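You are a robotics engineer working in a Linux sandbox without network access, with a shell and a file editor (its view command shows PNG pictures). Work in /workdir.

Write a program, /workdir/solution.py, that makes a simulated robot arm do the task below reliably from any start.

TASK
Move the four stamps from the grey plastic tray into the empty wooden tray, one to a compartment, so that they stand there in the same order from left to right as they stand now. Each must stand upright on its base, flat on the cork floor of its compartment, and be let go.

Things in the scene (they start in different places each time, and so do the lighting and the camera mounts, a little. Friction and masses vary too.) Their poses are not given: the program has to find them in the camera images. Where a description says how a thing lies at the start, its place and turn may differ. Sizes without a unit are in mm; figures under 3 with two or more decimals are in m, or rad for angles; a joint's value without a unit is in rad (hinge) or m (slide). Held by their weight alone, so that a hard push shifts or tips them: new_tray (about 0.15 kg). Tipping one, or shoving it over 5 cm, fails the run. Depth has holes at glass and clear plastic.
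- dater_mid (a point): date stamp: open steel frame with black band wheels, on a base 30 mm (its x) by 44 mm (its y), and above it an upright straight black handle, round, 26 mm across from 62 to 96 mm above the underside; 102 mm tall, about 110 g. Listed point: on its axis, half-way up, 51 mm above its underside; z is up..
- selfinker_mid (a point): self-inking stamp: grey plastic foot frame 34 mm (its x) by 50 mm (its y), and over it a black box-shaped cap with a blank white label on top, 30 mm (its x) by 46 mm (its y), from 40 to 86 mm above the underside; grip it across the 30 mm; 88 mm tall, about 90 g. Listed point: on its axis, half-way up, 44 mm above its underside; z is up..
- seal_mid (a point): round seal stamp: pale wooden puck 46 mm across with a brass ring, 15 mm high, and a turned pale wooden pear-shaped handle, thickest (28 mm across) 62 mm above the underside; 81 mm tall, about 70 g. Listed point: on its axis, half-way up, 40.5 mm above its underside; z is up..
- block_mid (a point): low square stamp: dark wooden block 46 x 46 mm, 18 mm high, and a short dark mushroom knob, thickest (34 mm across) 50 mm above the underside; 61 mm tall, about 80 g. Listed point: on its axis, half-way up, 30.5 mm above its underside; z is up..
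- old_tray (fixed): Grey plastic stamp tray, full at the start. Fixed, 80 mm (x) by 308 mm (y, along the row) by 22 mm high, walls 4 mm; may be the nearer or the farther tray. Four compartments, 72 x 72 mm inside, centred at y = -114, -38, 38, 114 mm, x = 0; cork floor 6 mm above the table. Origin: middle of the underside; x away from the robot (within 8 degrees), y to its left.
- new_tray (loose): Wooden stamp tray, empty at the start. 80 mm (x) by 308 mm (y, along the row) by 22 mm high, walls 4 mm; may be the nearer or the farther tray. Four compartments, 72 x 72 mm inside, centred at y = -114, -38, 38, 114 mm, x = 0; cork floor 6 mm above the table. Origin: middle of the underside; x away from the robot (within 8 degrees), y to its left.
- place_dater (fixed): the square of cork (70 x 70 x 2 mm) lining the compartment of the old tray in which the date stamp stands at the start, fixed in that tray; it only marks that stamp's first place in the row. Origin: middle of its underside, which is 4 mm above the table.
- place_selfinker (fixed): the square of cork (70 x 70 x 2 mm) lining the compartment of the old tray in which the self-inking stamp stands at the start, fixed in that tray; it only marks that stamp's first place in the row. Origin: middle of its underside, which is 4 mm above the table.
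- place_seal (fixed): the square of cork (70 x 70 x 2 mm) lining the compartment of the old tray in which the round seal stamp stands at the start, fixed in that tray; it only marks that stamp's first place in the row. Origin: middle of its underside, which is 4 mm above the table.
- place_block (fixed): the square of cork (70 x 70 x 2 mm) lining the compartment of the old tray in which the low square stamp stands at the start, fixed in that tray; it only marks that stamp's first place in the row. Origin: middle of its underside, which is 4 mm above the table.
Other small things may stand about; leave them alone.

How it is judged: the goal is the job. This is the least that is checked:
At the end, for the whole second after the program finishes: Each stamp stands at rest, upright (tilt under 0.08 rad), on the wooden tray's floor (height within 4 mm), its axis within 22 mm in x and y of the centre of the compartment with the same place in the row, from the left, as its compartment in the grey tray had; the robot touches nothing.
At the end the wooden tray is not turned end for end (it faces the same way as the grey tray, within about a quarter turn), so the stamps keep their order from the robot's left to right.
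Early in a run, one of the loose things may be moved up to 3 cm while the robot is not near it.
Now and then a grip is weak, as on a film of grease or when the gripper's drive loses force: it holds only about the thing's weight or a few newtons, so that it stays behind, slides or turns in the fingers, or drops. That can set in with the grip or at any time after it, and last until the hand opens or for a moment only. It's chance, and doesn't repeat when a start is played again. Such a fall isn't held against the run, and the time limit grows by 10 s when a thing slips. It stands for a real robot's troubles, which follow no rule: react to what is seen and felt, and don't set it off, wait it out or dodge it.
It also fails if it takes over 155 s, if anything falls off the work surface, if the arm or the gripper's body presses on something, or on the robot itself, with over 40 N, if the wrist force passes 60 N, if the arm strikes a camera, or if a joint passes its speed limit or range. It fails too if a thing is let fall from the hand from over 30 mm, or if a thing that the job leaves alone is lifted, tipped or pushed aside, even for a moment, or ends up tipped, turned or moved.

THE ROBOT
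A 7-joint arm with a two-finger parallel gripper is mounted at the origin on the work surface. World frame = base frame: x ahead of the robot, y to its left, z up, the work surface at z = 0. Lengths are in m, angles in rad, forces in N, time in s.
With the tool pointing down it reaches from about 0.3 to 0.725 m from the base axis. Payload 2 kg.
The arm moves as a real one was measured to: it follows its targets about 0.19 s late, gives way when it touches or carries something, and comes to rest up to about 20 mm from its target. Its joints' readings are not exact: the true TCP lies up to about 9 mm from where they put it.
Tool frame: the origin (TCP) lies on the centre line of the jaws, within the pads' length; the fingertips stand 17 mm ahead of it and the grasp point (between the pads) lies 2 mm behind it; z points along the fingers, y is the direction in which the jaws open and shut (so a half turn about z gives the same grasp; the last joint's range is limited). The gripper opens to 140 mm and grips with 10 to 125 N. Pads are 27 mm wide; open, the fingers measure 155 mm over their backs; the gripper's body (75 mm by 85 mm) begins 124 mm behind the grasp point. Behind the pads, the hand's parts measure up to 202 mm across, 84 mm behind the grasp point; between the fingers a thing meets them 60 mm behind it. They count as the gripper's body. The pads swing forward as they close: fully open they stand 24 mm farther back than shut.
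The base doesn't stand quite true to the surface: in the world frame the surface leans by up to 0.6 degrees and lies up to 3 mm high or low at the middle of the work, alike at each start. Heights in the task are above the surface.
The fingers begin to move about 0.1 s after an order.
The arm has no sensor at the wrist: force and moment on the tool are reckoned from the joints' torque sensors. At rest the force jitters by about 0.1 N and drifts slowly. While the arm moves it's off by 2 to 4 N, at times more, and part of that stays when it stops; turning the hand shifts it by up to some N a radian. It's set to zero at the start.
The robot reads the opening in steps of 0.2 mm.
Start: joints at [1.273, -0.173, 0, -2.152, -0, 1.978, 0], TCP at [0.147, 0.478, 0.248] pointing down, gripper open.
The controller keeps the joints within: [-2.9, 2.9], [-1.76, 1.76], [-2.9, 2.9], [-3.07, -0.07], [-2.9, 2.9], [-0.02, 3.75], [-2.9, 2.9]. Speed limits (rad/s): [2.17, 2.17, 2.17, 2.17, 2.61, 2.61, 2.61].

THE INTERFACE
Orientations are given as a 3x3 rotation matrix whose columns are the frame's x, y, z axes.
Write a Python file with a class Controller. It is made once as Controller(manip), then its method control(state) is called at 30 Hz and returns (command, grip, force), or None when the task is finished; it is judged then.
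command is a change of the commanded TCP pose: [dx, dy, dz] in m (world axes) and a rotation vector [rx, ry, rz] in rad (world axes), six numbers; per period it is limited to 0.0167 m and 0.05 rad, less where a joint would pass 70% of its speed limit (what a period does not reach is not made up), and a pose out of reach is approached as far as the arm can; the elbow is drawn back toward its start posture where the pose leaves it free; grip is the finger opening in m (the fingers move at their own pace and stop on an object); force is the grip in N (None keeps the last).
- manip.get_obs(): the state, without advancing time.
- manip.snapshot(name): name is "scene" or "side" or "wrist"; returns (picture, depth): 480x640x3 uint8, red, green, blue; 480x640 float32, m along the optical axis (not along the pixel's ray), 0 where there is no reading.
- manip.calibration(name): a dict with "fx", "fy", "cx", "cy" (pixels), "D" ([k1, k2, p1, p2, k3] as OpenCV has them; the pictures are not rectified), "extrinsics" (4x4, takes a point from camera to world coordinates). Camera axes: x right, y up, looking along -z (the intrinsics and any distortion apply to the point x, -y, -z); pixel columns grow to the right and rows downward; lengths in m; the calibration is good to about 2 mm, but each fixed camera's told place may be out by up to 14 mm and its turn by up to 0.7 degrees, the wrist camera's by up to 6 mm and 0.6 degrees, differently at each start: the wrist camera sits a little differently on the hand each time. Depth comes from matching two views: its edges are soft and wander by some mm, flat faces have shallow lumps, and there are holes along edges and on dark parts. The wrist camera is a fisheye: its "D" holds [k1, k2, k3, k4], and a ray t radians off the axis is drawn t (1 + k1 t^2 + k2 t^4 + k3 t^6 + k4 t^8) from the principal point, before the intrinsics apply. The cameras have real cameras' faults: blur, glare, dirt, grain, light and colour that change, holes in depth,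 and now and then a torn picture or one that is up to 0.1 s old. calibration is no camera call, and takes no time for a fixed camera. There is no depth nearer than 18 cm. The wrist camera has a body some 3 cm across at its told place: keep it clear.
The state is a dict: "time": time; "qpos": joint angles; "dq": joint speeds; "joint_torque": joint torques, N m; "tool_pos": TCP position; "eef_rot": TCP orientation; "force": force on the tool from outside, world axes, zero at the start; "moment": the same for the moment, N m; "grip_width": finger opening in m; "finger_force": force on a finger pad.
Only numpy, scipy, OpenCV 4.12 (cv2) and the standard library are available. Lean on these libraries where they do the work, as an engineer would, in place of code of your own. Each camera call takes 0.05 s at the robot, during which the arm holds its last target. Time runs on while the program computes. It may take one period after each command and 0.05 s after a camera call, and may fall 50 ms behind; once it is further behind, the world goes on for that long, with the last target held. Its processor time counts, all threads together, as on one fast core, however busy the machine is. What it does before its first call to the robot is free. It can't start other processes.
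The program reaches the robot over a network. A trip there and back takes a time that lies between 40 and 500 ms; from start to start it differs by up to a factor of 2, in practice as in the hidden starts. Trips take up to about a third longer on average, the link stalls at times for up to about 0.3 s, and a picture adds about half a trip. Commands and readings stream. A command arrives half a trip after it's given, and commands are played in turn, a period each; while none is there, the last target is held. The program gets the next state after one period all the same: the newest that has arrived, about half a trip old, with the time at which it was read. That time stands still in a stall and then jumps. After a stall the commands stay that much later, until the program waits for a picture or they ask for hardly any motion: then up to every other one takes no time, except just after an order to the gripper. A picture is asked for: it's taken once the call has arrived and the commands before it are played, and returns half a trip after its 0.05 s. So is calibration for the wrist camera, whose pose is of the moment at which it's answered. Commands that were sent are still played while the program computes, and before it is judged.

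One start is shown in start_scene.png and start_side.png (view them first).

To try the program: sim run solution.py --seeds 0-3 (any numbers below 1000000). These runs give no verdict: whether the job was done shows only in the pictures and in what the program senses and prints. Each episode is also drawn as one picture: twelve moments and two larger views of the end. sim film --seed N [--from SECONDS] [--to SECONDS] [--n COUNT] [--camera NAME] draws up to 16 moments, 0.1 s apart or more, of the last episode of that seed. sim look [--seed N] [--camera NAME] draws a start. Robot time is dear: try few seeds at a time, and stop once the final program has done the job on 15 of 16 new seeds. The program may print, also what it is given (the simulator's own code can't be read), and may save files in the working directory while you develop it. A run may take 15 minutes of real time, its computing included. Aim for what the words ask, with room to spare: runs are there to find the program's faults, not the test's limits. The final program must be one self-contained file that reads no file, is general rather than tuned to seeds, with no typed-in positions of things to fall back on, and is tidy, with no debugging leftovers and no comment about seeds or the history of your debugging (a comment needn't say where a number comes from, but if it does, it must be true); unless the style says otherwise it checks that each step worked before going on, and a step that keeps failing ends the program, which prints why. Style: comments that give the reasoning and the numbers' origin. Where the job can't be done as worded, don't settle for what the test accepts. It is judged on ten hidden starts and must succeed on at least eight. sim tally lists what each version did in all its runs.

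View /workdir/start_scene.png

View /workdir/start_side.png

```bash
cd /workdir; ls -la; sim --help; sim run --help; sim film --help; sim look --help; nproc; python3 -V; python3 -c "import cv2,scipy,numpy;print(cv2.__version__,scipy.__version__,numpy.__version__)"
```

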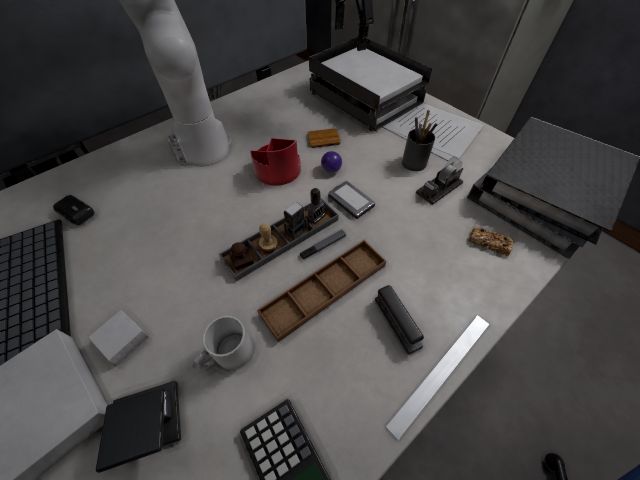

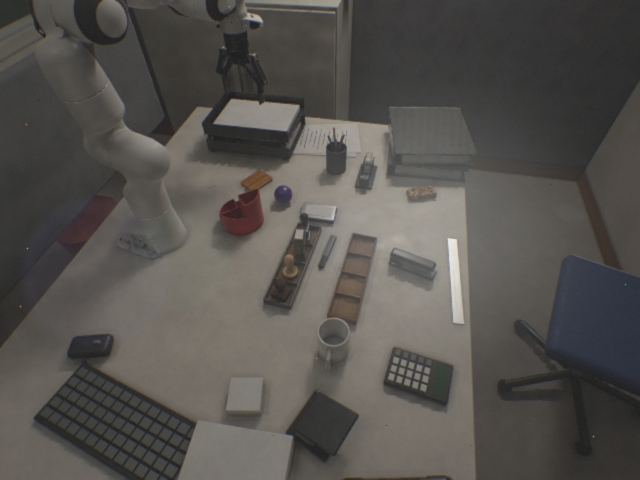

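```text
total 676
drwxr-xr-x  3 agent agent   4096 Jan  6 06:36 .
drwxr-xr-x 23 root  root    4096 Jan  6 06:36 ..
drwxr-xr-x  2 agent agent   4096 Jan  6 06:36 pics
-rw-r--r--  1 agent agent 326627 Jan  1  1970 start_scene.png
-rw-r--r--  1 agent agent 348858 Jan  1  1970 start_side.png
usage: sim [-h] {run,look,film,tally} ...

positional arguments:
  {run,look,film,tally}

options:
  -h, --help            show this help message and exit
usage: sim run [-h] [--seeds SEEDS] [--film] program

positional arguments:
  program

options:
  -h, --help     show this help message and exit
  --seeds SEEDS
  --film
usage: sim film [-h] [--seed SEED] [--from START] [--to STOP] [--n N]
                [--camera CAMERA]

options:
  -h, --help       show this help message and exit
  --seed SEED
  --from START
  --to STOP
  --n N
  --camera CAMERA
usage: sim look [-h] [--seed SEED] [--camera CAMERA]

options:
  -h, --help       show this help message and exit
  --seed SEED
  --camera CAMERA
4
Python 3.13.15
4.12.0 1.16.1 2.3.5
```

```bash
cd /workdir; for s in 1 2 3; do sim look --seed $s; done; sim look --seed 1 --camera wrist; ls pics; sim tally
```

```text
picture: /workdir/pics/look_1.png
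picture: /workdir/pics/look_2.png
picture: /workdir/pics/look_3.png
picture: /workdir/pics/look_4.png
look_1.png
look_2.png
look_3.png
look_4.png
no runs yet
```

View /workdir/pics/look_1.png

View /workdir/pics/look_2.png

View /workdir/pics/look_3.png

View /workdir/pics/look_4.png

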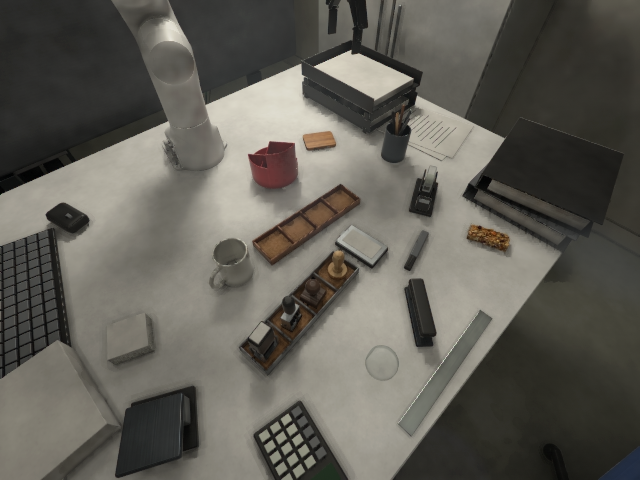

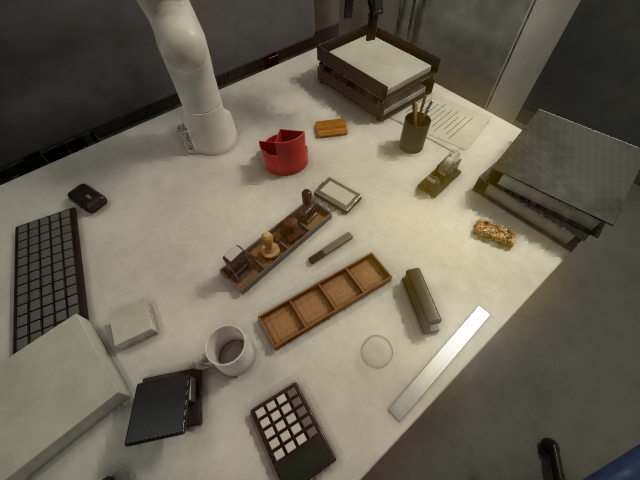

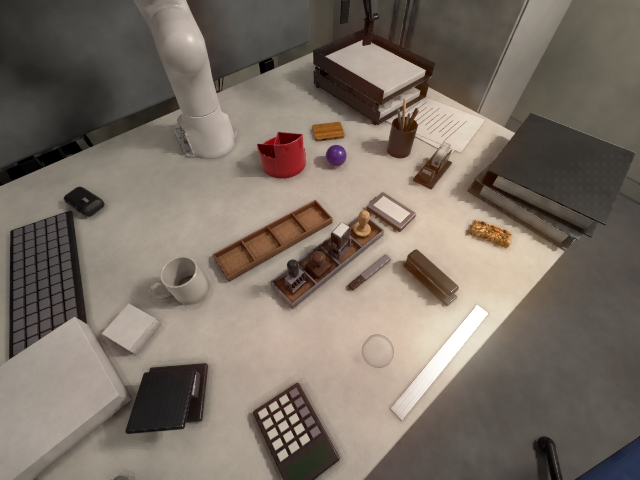

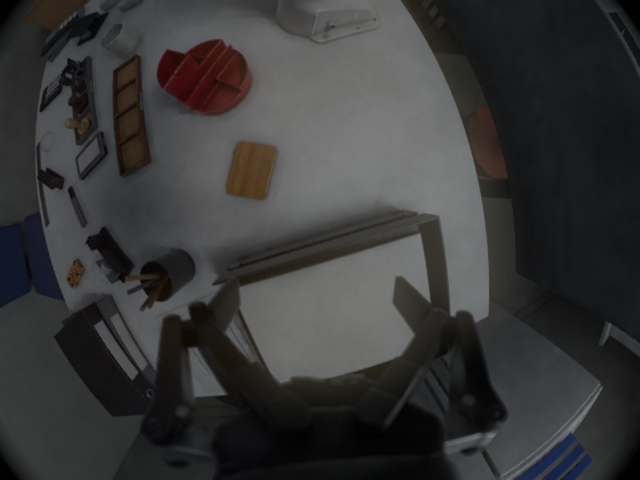

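```bash
mkdir -p /workdir/dev/data; cd /workdir; cat > dev/probe.py <<'E'
import numpy as np, pickle, time, os
from scipy.spatial.transform import Rotation as Rot
class Controller:
    def __init__(s, manip):
        s.m=manip; s.log=[]; s.shots=[]; s.g=s.run(); s.grip=0.14
    def control(s, st):
        s.st=st
        try: c=next(s.g)
        except StopIteration:
            pickle.dump((s.log,s.shots),open('/workdir/dev/data/probe_%d.pkl'%(time.time()*1000),'wb')); return None
        s.log.append((dict(st),s.p.copy(),s.R.copy(),s.grip))
        return c,s.grip,40
    def shot(s,n):
        im,d=s.m.snapshot(n); c=s.m.calibration(n); o=s.m.get_obs()
        s.shots.append((n,im,d,c,o,dict(s.st)))
    def move(s,p,R,v=0.25,hold=40):
        p0,R0=s.p.copy(),s.R.copy(); rv=Rot.from_matrix(R@R0.T).as_rotvec()
        n=int(max(np.linalg.norm(p-p0)/v,np.linalg.norm(rv)/0.8,0.4)*1.5*30)
        for i in range(1,n+1):
            u=i/n; u=u*u*(3-2*u)
            pn=p0+u*(p-p0); Rn=Rot.from_rotvec(u*rv).as_matrix()@R0
            c=np.r_[pn-s.p,Rot.from_matrix(Rn@s.R.T).as_rotvec()]; s.p,s.R=pn,Rn
            yield c
        for i in range(hold): yield np.zeros(6)
        print(round(s.st['time'],2),p,np.round((s.st['tool_pos']-p)*1000,1),np.round(np.degrees(Rot.from_matrix(s.st['eef_rot']@R.T).as_rotvec()),2),np.round(s.st['force'],1),np.round(s.st['qpos'],2))
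    def run(s):
        s.p=np.array(s.st['tool_pos']); s.R=np.array(s.st['eef_rot'])
        print(s.st)
        for n in ('scene','side','wrist'): s.shot(n); print(s.shots[-1][3])
        y=np.array([np.sign(s.R[0,1]),0,0]); z=np.array([0,0,-1.]); R=np.c_[np.cross(y,z),y,z]
        yield from s.move(s.p+[0,0,.04],s.R,hold=0)
        for p,g in (([.52,.05,.28],.14),([.52,.1,.18],.07),([.52,-.05,.18],.07),([.44,.05,.16],.0),([.6,.05,.16],.03)):
            s.grip=g
            yield from s.move(np.array(p),R)
            s.shot('wrist')
        for d in ([.003,0,0],[.003,0,0],[-.003,0,0],[0,.003,0],[0,-.003,0],[0,0,.003],[0,0,-.003]):
            yield from s.move(s.p+d,R,hold=25)
E
sim run dev/probe.py --seeds 0-2; ls dev/data
```

```text
seed 0: ran (27.83 s)
  peaks (forces smoothed over 0.04 s; joint_speed as a share of its limit): {'wrist_N': 1.87, 'joint_speed': 0.38}
  printed:
    {'time': 0.0, 'qpos': array([ 1.27299757e+00, -1.69724952e-01,  5.00587975e-06, -2.15198102e+00,
           -1.33964212e-07,  1.97846991e+00,  4.70099079e-06]), 'dq': array([-9.55251172e-04, -2.21325326e-05, -7.98817703e-04,  3.45194568e-05,
            6.44698749e-04,  1.39336781e-03,  6.96199597e-05]), 'joint_torque': array([ -0.0613711 , -26.60802914,  -0.20900425,  24.19339477,
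             0.64230662,   2.63442649,   0.0600862 ]), 'tool_pos': array([0.14659459, 0.47762994, 0.24623235]), 'eef_rot': array([[ 2.93414193e-01,  9.55984770e-01, -1.10997508e-03],
           [ 9.55977916e-01, -2.93416292e-01, -3.61979014e-03],
           [-3.78614901e-03,  9.86131393e-07, -9.99992833e-01]]), 'force': array([0., 0., 0.]), 'moment': array([-0.00249398, -0.0016132 , -0.00375133]), 'finger_force': 0.0, 'grip_width': 0.139957}
    {'fx': 327.9555555555555, 'fy': 327.9555555555555, 'cx': 319.5, 'cy': 239.5, 'D': array([-0.0058,  0.0002,  0.    ,  0.    ,  0.    ]), 'extrinsics': array([[ 0.65546561, -0.62575433,  0.42284317,  0.86464531],
           [ 0.755142  ,  0.5347357 , -0.37923382, -0.29272821],
           [ 0.01119787,  0.56788136,  0.82303424,  0.71876778],
           [ 0.        ,  0.        ,  0.        ,  1.        ]])}
    {'fx': 392.82, 'fy': 392.22, 'cx': 321.86, 'cy': 243.25, 'D': array([-0.05363,  0.0599 ,  0.00045,  0.00134, -0.0205 ]), 'extrinsics': array([[ 0.98203249, -0.1430928 ,  0.12303105,  0.68082756],
           [ 0.1886729 ,  0.73122614, -0.65552335, -0.74659754],
           [ 0.00383715,  0.66695786,  0.74508556,  0.91101067],
           [ 0.        ,  0.        ,  0.        ,  1.        ]])}
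    {'fx': 246.508, 'fy': 246.572, 'cx': 308.144, 'cy': 253.012, 'D': array([-0.02361,  0.00321, -0.00162, -0.00013]), 'extrinsics': array([[-9.56395573e-01, -2.83328016e-01, -7.09418341e-02,
             1.33078057e-01],
           [ 2.92074394e-01, -9.27953482e-01, -2.31505686e-01,
             3.95870277e-01],
           [-2.38675205e-04, -2.42131307e-01,  9.70243461e-01,
             4.53144756e-01],
           [ 0.00000000e+00,  0.00000000e+00,  0.00000000e+00,
             1.00000000e+00]])}
    1.31 [0.14659459 0.47762994 0.28623235] [  1.1   3.5 -32.1] [ 0.41 -0.12 -0.  ] [-0.1 -0.3 -0.4] [ 1.27 -0.17  0.   -2.13 -0.    1.97  0.  ]
    6.03 [0.52 0.05 0.28] [-7.9 -0.7 -3.6] [-0.36  0.49 -0.98] [-2.9  0.1 -1.2] [ 0.45 -0.14 -0.33 -2.03 -0.05  1.89 -1.42]
    8.38 [0.52 0.1  0.18] [-2.3 -2.5 -5.3] [-0.61  1.12  1.03] [-0.3  0.9 -1.4] [ 0.34 -0.01 -0.15 -2.16 -0.01  2.12 -1.39]
    10.97 [ 0.52 -0.05  0.18] [ 0.9  0.6 -4.3] [-0.15  1.21 -1.06] [-1.8 -1.3  0.9] [ 0.08 -0.02 -0.17 -2.17 -0.01  2.12 -1.64]
    13.45 [0.44 0.05 0.16] [-0.4 -1.4 -3.2] [-0.33  1.41  1.32] [-1.7  1.4 -0.2] [ 0.11 -0.23  0.   -2.45 -0.    2.2  -1.48]
    16.02 [0.6  0.05 0.16] [-0.6  1.3 -5.3] [-0.26 -0.69 -0.09] [-2.5 -0.3 -0.6] [ 0.1   0.2  -0.01 -1.95 -0.    2.16 -1.48]
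    17.79 [0.603 0.05  0.16 ] [-2.1  1.1 -3.9] [-0.26 -0.75 -0.13] [-2.6 -0.7 -1. ] [ 0.1   0.2  -0.01 -1.94 -0.    2.15 -1.48]
    19.24 [0.606 0.05  0.16 ] [-2.   0.9 -3.9] [-0.27 -0.75 -0.17] [-2.6 -0.9 -0.6] [ 0.1   0.21 -0.01 -1.93 -0.    2.15 -1.48]
    20.66 [0.603 0.05  0.16 ] [ 0.7  0.8 -4. ] [-0.27 -0.7  -0.17] [-2.3 -0.8 -0.5] [ 0.1   0.21 -0.01 -1.93 -0.    2.15 -1.48]
    22.1 [0.603 0.053 0.16 ] [ 0.7 -2.2 -4. ] [-0.27 -0.7  -0.17] [-2.3 -0.7 -0.4] [ 0.1   0.21 -0.01 -1.93 -0.    2.15 -1.48]
    23.54 [0.603 0.05  0.16 ] [ 0.7  0.8 -4. ] [-0.27 -0.7  -0.17] [-2.3 -0.6 -0.4] [ 0.1   0.21 -0.01 -1.93 -0.    2.15 -1.48]
    24.98 [0.603 0.05  0.163] [ 0.5  0.8 -6.6] [-0.28 -0.63 -0.17] [-2.  -0.8 -0.5] [ 0.1   0.21 -0.01 -1.93 -0.    2.15 -1.48]
    26.4 [0.603 0.05  0.16 ] [ 0.5  0.8 -3.6] [-0.28 -0.63 -0.17] [-2.1 -0.7 -0.5] [ 0.1   0.21 -0.01 -1.93 -0.    2.15 -1.48]
seed 1: ran (28.82 s)
  peaks (forces smoothed over 0.04 s; joint_speed as a share of its limit): {'wrist_N': 1.76, 'joint_speed': 0.38}
  printed:
    {'time': 0.0, 'qpos': array([ 1.27300065e+00, -1.69722130e-01,  7.12018170e-07, -2.15198409e+00,
            7.35799750e-07,  1.97847806e+00, -1.38476772e-06]), 'dq': array([-0.00082042,  0.00032029,  0.00096032,  0.00083218,  0.00076044,
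            0.00069349,  0.00033378]), 'joint_torque': array([ -0.05686601, -26.57450703,  -0.19288894,  24.2332991 ,
             0.6721677 ,   2.64730133,   0.05956133]), 'tool_pos': array([0.14659521, 0.47763102, 0.2462302 ]), 'eef_rot': array([[ 2.93409807e-01,  9.55986115e-01, -1.11077357e-03],
           [ 9.55979271e-01, -2.93411909e-01, -3.61718362e-03],
           [-3.78389151e-03, -5.59360590e-07, -9.99992841e-01]]), 'force': array([0., 0., 0.]), 'moment': array([ 0.00370185, -0.00846967,  0.00250584]), 'finger_force': 0.0, 'grip_width': 0.139957}
    {'fx': 327.9555555555555, 'fy': 327.9555555555555, 'cx': 319.5, 'cy': 239.5, 'D': array([-0.0058,  0.0002,  0.    ,  0.    ,  0.    ]), 'extrinsics': array([[ 0.6831454 , -0.58910806,  0.4315832 ,  0.87095513],
           [ 0.73007017,  0.53667685, -0.42305496, -0.31137172],
           [ 0.01760438,  0.60409407,  0.79671855,  0.67256182],
           [ 0.        ,  0.        ,  0.        ,  1.        ]])}
    {'fx': 392.82, 'fy': 392.22, 'cx': 321.86, 'cy': 243.25, 'D': array([-0.05363,  0.0599 ,  0.00045,  0.00134, -0.0205 ]), 'extrinsics': array([[ 0.98704833, -0.10786913,  0.11874276,  0.68059886],
           [ 0.15926075,  0.74782926, -0.64450556, -0.73324538],
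           [-0.01927706,  0.65506919,  0.75532294,  0.92651633],
           [ 0.        ,  0.        ,  0.        ,  1.        ]])}
    {'fx': 246.508, 'fy': 246.572, 'cx': 308.144, 'cy': 253.012, 'D': array([-0.02361,  0.00321, -0.00162, -0.00013]), 'extrinsics': array([[-9.56395542e-01, -2.83328110e-01, -7.09418719e-02,
             1.33079568e-01],
           [ 2.92074494e-01, -9.27953454e-01, -2.31505674e-01,
             3.95869623e-01],
           [-2.38689977e-04, -2.42131306e-01,  9.70243461e-01,
             4.53140274e-01],
           [ 0.00000000e+00,  0.00000000e+00,  0.00000000e+00,
             1.00000000e+00]])}
    1.57 [0.14659521 0.47763102 0.2862302 ] [  0.9   2.8 -35. ] [ 0.35 -0.11 -0.  ] [ 0.5  0.2 -1.1] [ 1.27 -0.17 -0.   -2.14  0.    1.97  0.  ]
    6.3 [0.52 0.05 0.28] [-7.9 -0.7 -3.5] [-0.36  0.49 -0.97] [0.2 2.2 1.7] [ 0.46 -0.14 -0.34 -2.03 -0.05  1.89 -1.41]
    8.81 [0.52 0.1  0.18] [-2.4 -2.5 -4.9] [-0.6   1.1   1.04] [2.1 1.5 1.8] [ 0.34 -0.01 -0.15 -2.16 -0.01  2.12 -1.39]
    11.53 [ 0.52 -0.05  0.18] [ 0.6  0.6 -4.3] [-0.15  1.24 -1.03] [2.8 1.7 0.1] [ 0.08 -0.02 -0.17 -2.17 -0.01  2.12 -1.64]
    14.13 [0.44 0.05 0.16] [-0.4 -1.7 -3.2] [-0.32  1.42  1.3 ] [1.7 1.2 0.5] [ 0.11 -0.23  0.   -2.45 -0.    2.2  -1.48]
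    16.85 [0.6  0.05 0.16] [-0.6  1.3 -5.3] [-0.26 -0.69 -0.07] [-1.9  1.3 -0.5] [ 0.1   0.2  -0.01 -1.95 -0.    2.16 -1.48]
    18.75 [0.603 0.05  0.16 ] [-2.1  1.1 -3.9] [-0.26 -0.75 -0.11] [-1.9  1.  -0.1] [ 0.1   0.2  -0.01 -1.94 -0.    2.15 -1.48]
    20.18 [0.606 0.05  0.16 ] [-2.   0.9 -3.9] [-0.27 -0.75 -0.15] [-1.8  0.2 -0.2] [ 0.1   0.21 -0.01 -1.93 -0.    2.15 -1.48]
    21.61 [0.603 0.05  0.16 ] [ 0.7  0.8 -4. ] [-0.27 -0.7  -0.15] [-1.7 -0.1  0. ] [ 0.1   0.21 -0.01 -1.93 -0.    2.15 -1.48]
    23.05 [0.603 0.053 0.16 ] [ 0.7 -2.2 -4. ] [-0.27 -0.7  -0.15] [-1.7  0.  -0. ] [ 0.1   0.21 -0.01 -1.93 -0.    2.15 -1.48]
    24.48 [0.603 0.05  0.16 ] [ 0.7  0.8 -4. ] [-0.27 -0.7  -0.15] [-1.6 -0.1  0. ] [ 0.1   0.21 -0.01 -1.93 -0.    2.15 -1.48]
    25.93 [0.603 0.05  0.163] [ 0.5  0.8 -6.6] [-0.28 -0.63 -0.15] [-1.   0.3  0. ] [ 0.1   0.21 -0.01 -1.93 -0.    2.15 -1.48]
    27.35 [0.603 0.05  0.16 ] [ 0.5  0.8 -3.6] [-0.28 -0.63 -0.15] [-1.1  0.2  0.1] [ 0.1   0.21 -0.01 -1.93 -0.    2.15 -1.48]
seed 2: ran (28.62 s)
  peaks (forces smoothed over 0.04 s; joint_speed as a share of its limit): {'wrist_N': 1.85, 'joint_speed': 0.38}
  printed:
    {'time': 0.0, 'qpos': array([ 1.27300479e+00, -1.69722025e-01,  2.69227064e-06, -2.15198131e+00,
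           -2.61401791e-06,  1.97848053e+00,  6.67164487e-07]), 'dq': array([ 5.41565047e-04,  6.88175159e-04,  5.17363909e-04, -6.37677893e-04,
            6.46616110e-04,  2.23017828e-04,  4.87621844e-05]), 'joint_torque': array([-6.19758492e-02, -2.66052765e+01, -2.42990397e-01,  2.41930291e+01,
            6.51490361e-01,  2.63670159e+00,  2.38267282e-02]), 'tool_pos': array([0.14659377, 0.47763351, 0.24623167]), 'eef_rot': array([[ 2.93404678e-01,  9.55987694e-01, -1.10598304e-03],
           [ 9.55980866e-01, -2.93406762e-01, -3.61327482e-03],
           [-3.77874916e-03,  2.85311143e-06, -9.99992860e-01]]), 'force': array([0., 0., 0.]), 'moment': array([ 0.0009323 ,  0.00486387, -0.00264904]), 'finger_force': 0.0, 'grip_width': 0.139957}
    {'fx': 327.9555555555555, 'fy': 327.9555555555555, 'cx': 319.5, 'cy': 239.5, 'D': array([-0.0058,  0.0002,  0.    ,  0.    ,  0.    ]), 'extrinsics': array([[ 6.37067482e-01, -6.36414246e-01,  4.34881513e-01,
             8.81416629e-01],
           [ 7.70807770e-01,  5.25526240e-01, -3.60107696e-01,
            -2.79917813e-01],
           [ 6.36021289e-04,  5.64622953e-01,  8.25348724e-01,
             6.96744875e-01],
           [ 0.00000000e+00,  0.00000000e+00,  0.00000000e+00,
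             1.00000000e+00]])}
    {'fx': 392.82, 'fy': 392.22, 'cx': 321.86, 'cy': 243.25, 'D': array([-0.05363,  0.0599 ,  0.00045,  0.00134, -0.0205 ]), 'extrinsics': array([[ 0.98382819, -0.14908609,  0.09927449,  0.6790576 ],
           [ 0.17816208,  0.75744569, -0.62811966, -0.72460391],
           [ 0.01844887,  0.63564878,  0.77175791,  0.94976833],
           [ 0.        ,  0.        ,  0.        ,  1.        ]])}
    {'fx': 246.508, 'fy': 246.572, 'cx': 308.144, 'cy': 253.012, 'D': array([-0.02361,  0.00321, -0.00162, -0.00013]), 'extrinsics': array([[-9.56395620e-01, -2.83327847e-01, -7.09418764e-02,
             1.33080815e-01],
           [ 2.92074240e-01, -9.27953551e-01, -2.31505605e-01,
             3.95864219e-01],
           [-2.38781580e-04, -2.42131241e-01,  9.70243477e-01,
             4.53134818e-01],
           [ 0.00000000e+00,  0.00000000e+00,  0.00000000e+00,
             1.00000000e+00]])}
    1.54 [0.14659377 0.47763351 0.28623167] [  1.1   3.5 -32.2] [ 0.42 -0.13 -0.  ] [ 0.7 -1.1 -1.3] [ 1.27 -0.17  0.   -2.13  0.    1.97 -0.  ]
    6.23 [0.52 0.05 0.28] [-8.  -0.7 -3.6] [-0.35  0.49 -0.97] [-0.   0.   0.9] [ 0.47 -0.14 -0.35 -2.03 -0.06  1.89 -1.41]
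    8.75 [0.52 0.1  0.18] [-2.4 -2.5 -5.2] [-0.6   1.11  1.03] [ 0.  -0.6 -0.8] [ 0.34 -0.01 -0.15 -2.16 -0.01  2.12 -1.39]
    11.43 [ 0.52 -0.05  0.18] [ 0.6  0.6 -4.5] [-0.14  1.24 -0.97] [ 0.4 -1.6 -0.7] [ 0.08 -0.02 -0.17 -2.17 -0.01  2.12 -1.64]
    14.02 [0.44 0.05 0.16] [-0.5 -0.9 -3.1] [-0.34  1.41  1.35] [ 0.5 -1.4 -0.3] [ 0.11 -0.23  0.   -2.45 -0.    2.2  -1.48]
    16.67 [0.6  0.05 0.16] [-0.6  1.3 -5.3] [-0.27 -0.69 -0.13] [-0.9  0.5  0.7] [ 0.1   0.2  -0.01 -1.95 -0.    2.16 -1.48]
    18.57 [0.603 0.05  0.16 ] [-2.1  1.1 -3.9] [-0.26 -0.75 -0.17] [-0.9  0.7  1. ] [ 0.1   0.2  -0.01 -1.94 -0.    2.15 -1.48]
    20.01 [0.606 0.05  0.16 ] [-2.   0.9 -3.9] [-0.27 -0.75 -0.21] [-1.1  1.   0.7] [ 0.1   0.21 -0.01 -1.93 -0.    2.15 -1.48]
    21.42 [0.603 0.05  0.16 ] [ 0.7  0.8 -4. ] [-0.27 -0.7  -0.21] [-0.9  1.1  0.6] [ 0.1   0.21 -0.01 -1.93 -0.    2.15 -1.48]
    22.88 [0.603 0.053 0.16 ] [ 0.7 -2.1 -4. ] [-0.27 -0.7  -0.21] [-1.   1.   0.6] [ 0.1   0.21 -0.01 -1.93 -0.    2.15 -1.48]
    24.31 [0.603 0.05  0.16 ] [ 0.7  0.9 -4. ] [-0.27 -0.7  -0.21] [-1.   0.8  0.7] [ 0.1   0.21 -0.01 -1.93 -0.    2.15 -1.48]
    25.73 [0.603 0.05  0.163] [ 0.5  0.8 -6.6] [-0.28 -0.63 -0.21] [-0.8  0.7  0.4] [ 0.1   0.21 -0.01 -1.93 -0.    2.15 -1.48]
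    27.13 [0.603 0.05  0.16 ] [ 0.5  0.8 -3.6] [-0.28 -0.63 -0.21] [-0.7  0.5  0.4] [ 0.1   0.21 -0.01 -1.93 -0.    2.15 -1.48]
seed 0 drawn, picture: /workdir/pics/film_3_0.png
seed 1 drawn, picture: /workdir/pics/film_3_1.png
seed 2 drawn, picture: /workdir/pics/film_3_2.png
3 run
probe_1799217484315.pkl
probe_1799217484598.pkl
probe_1799217486454.pkl
```

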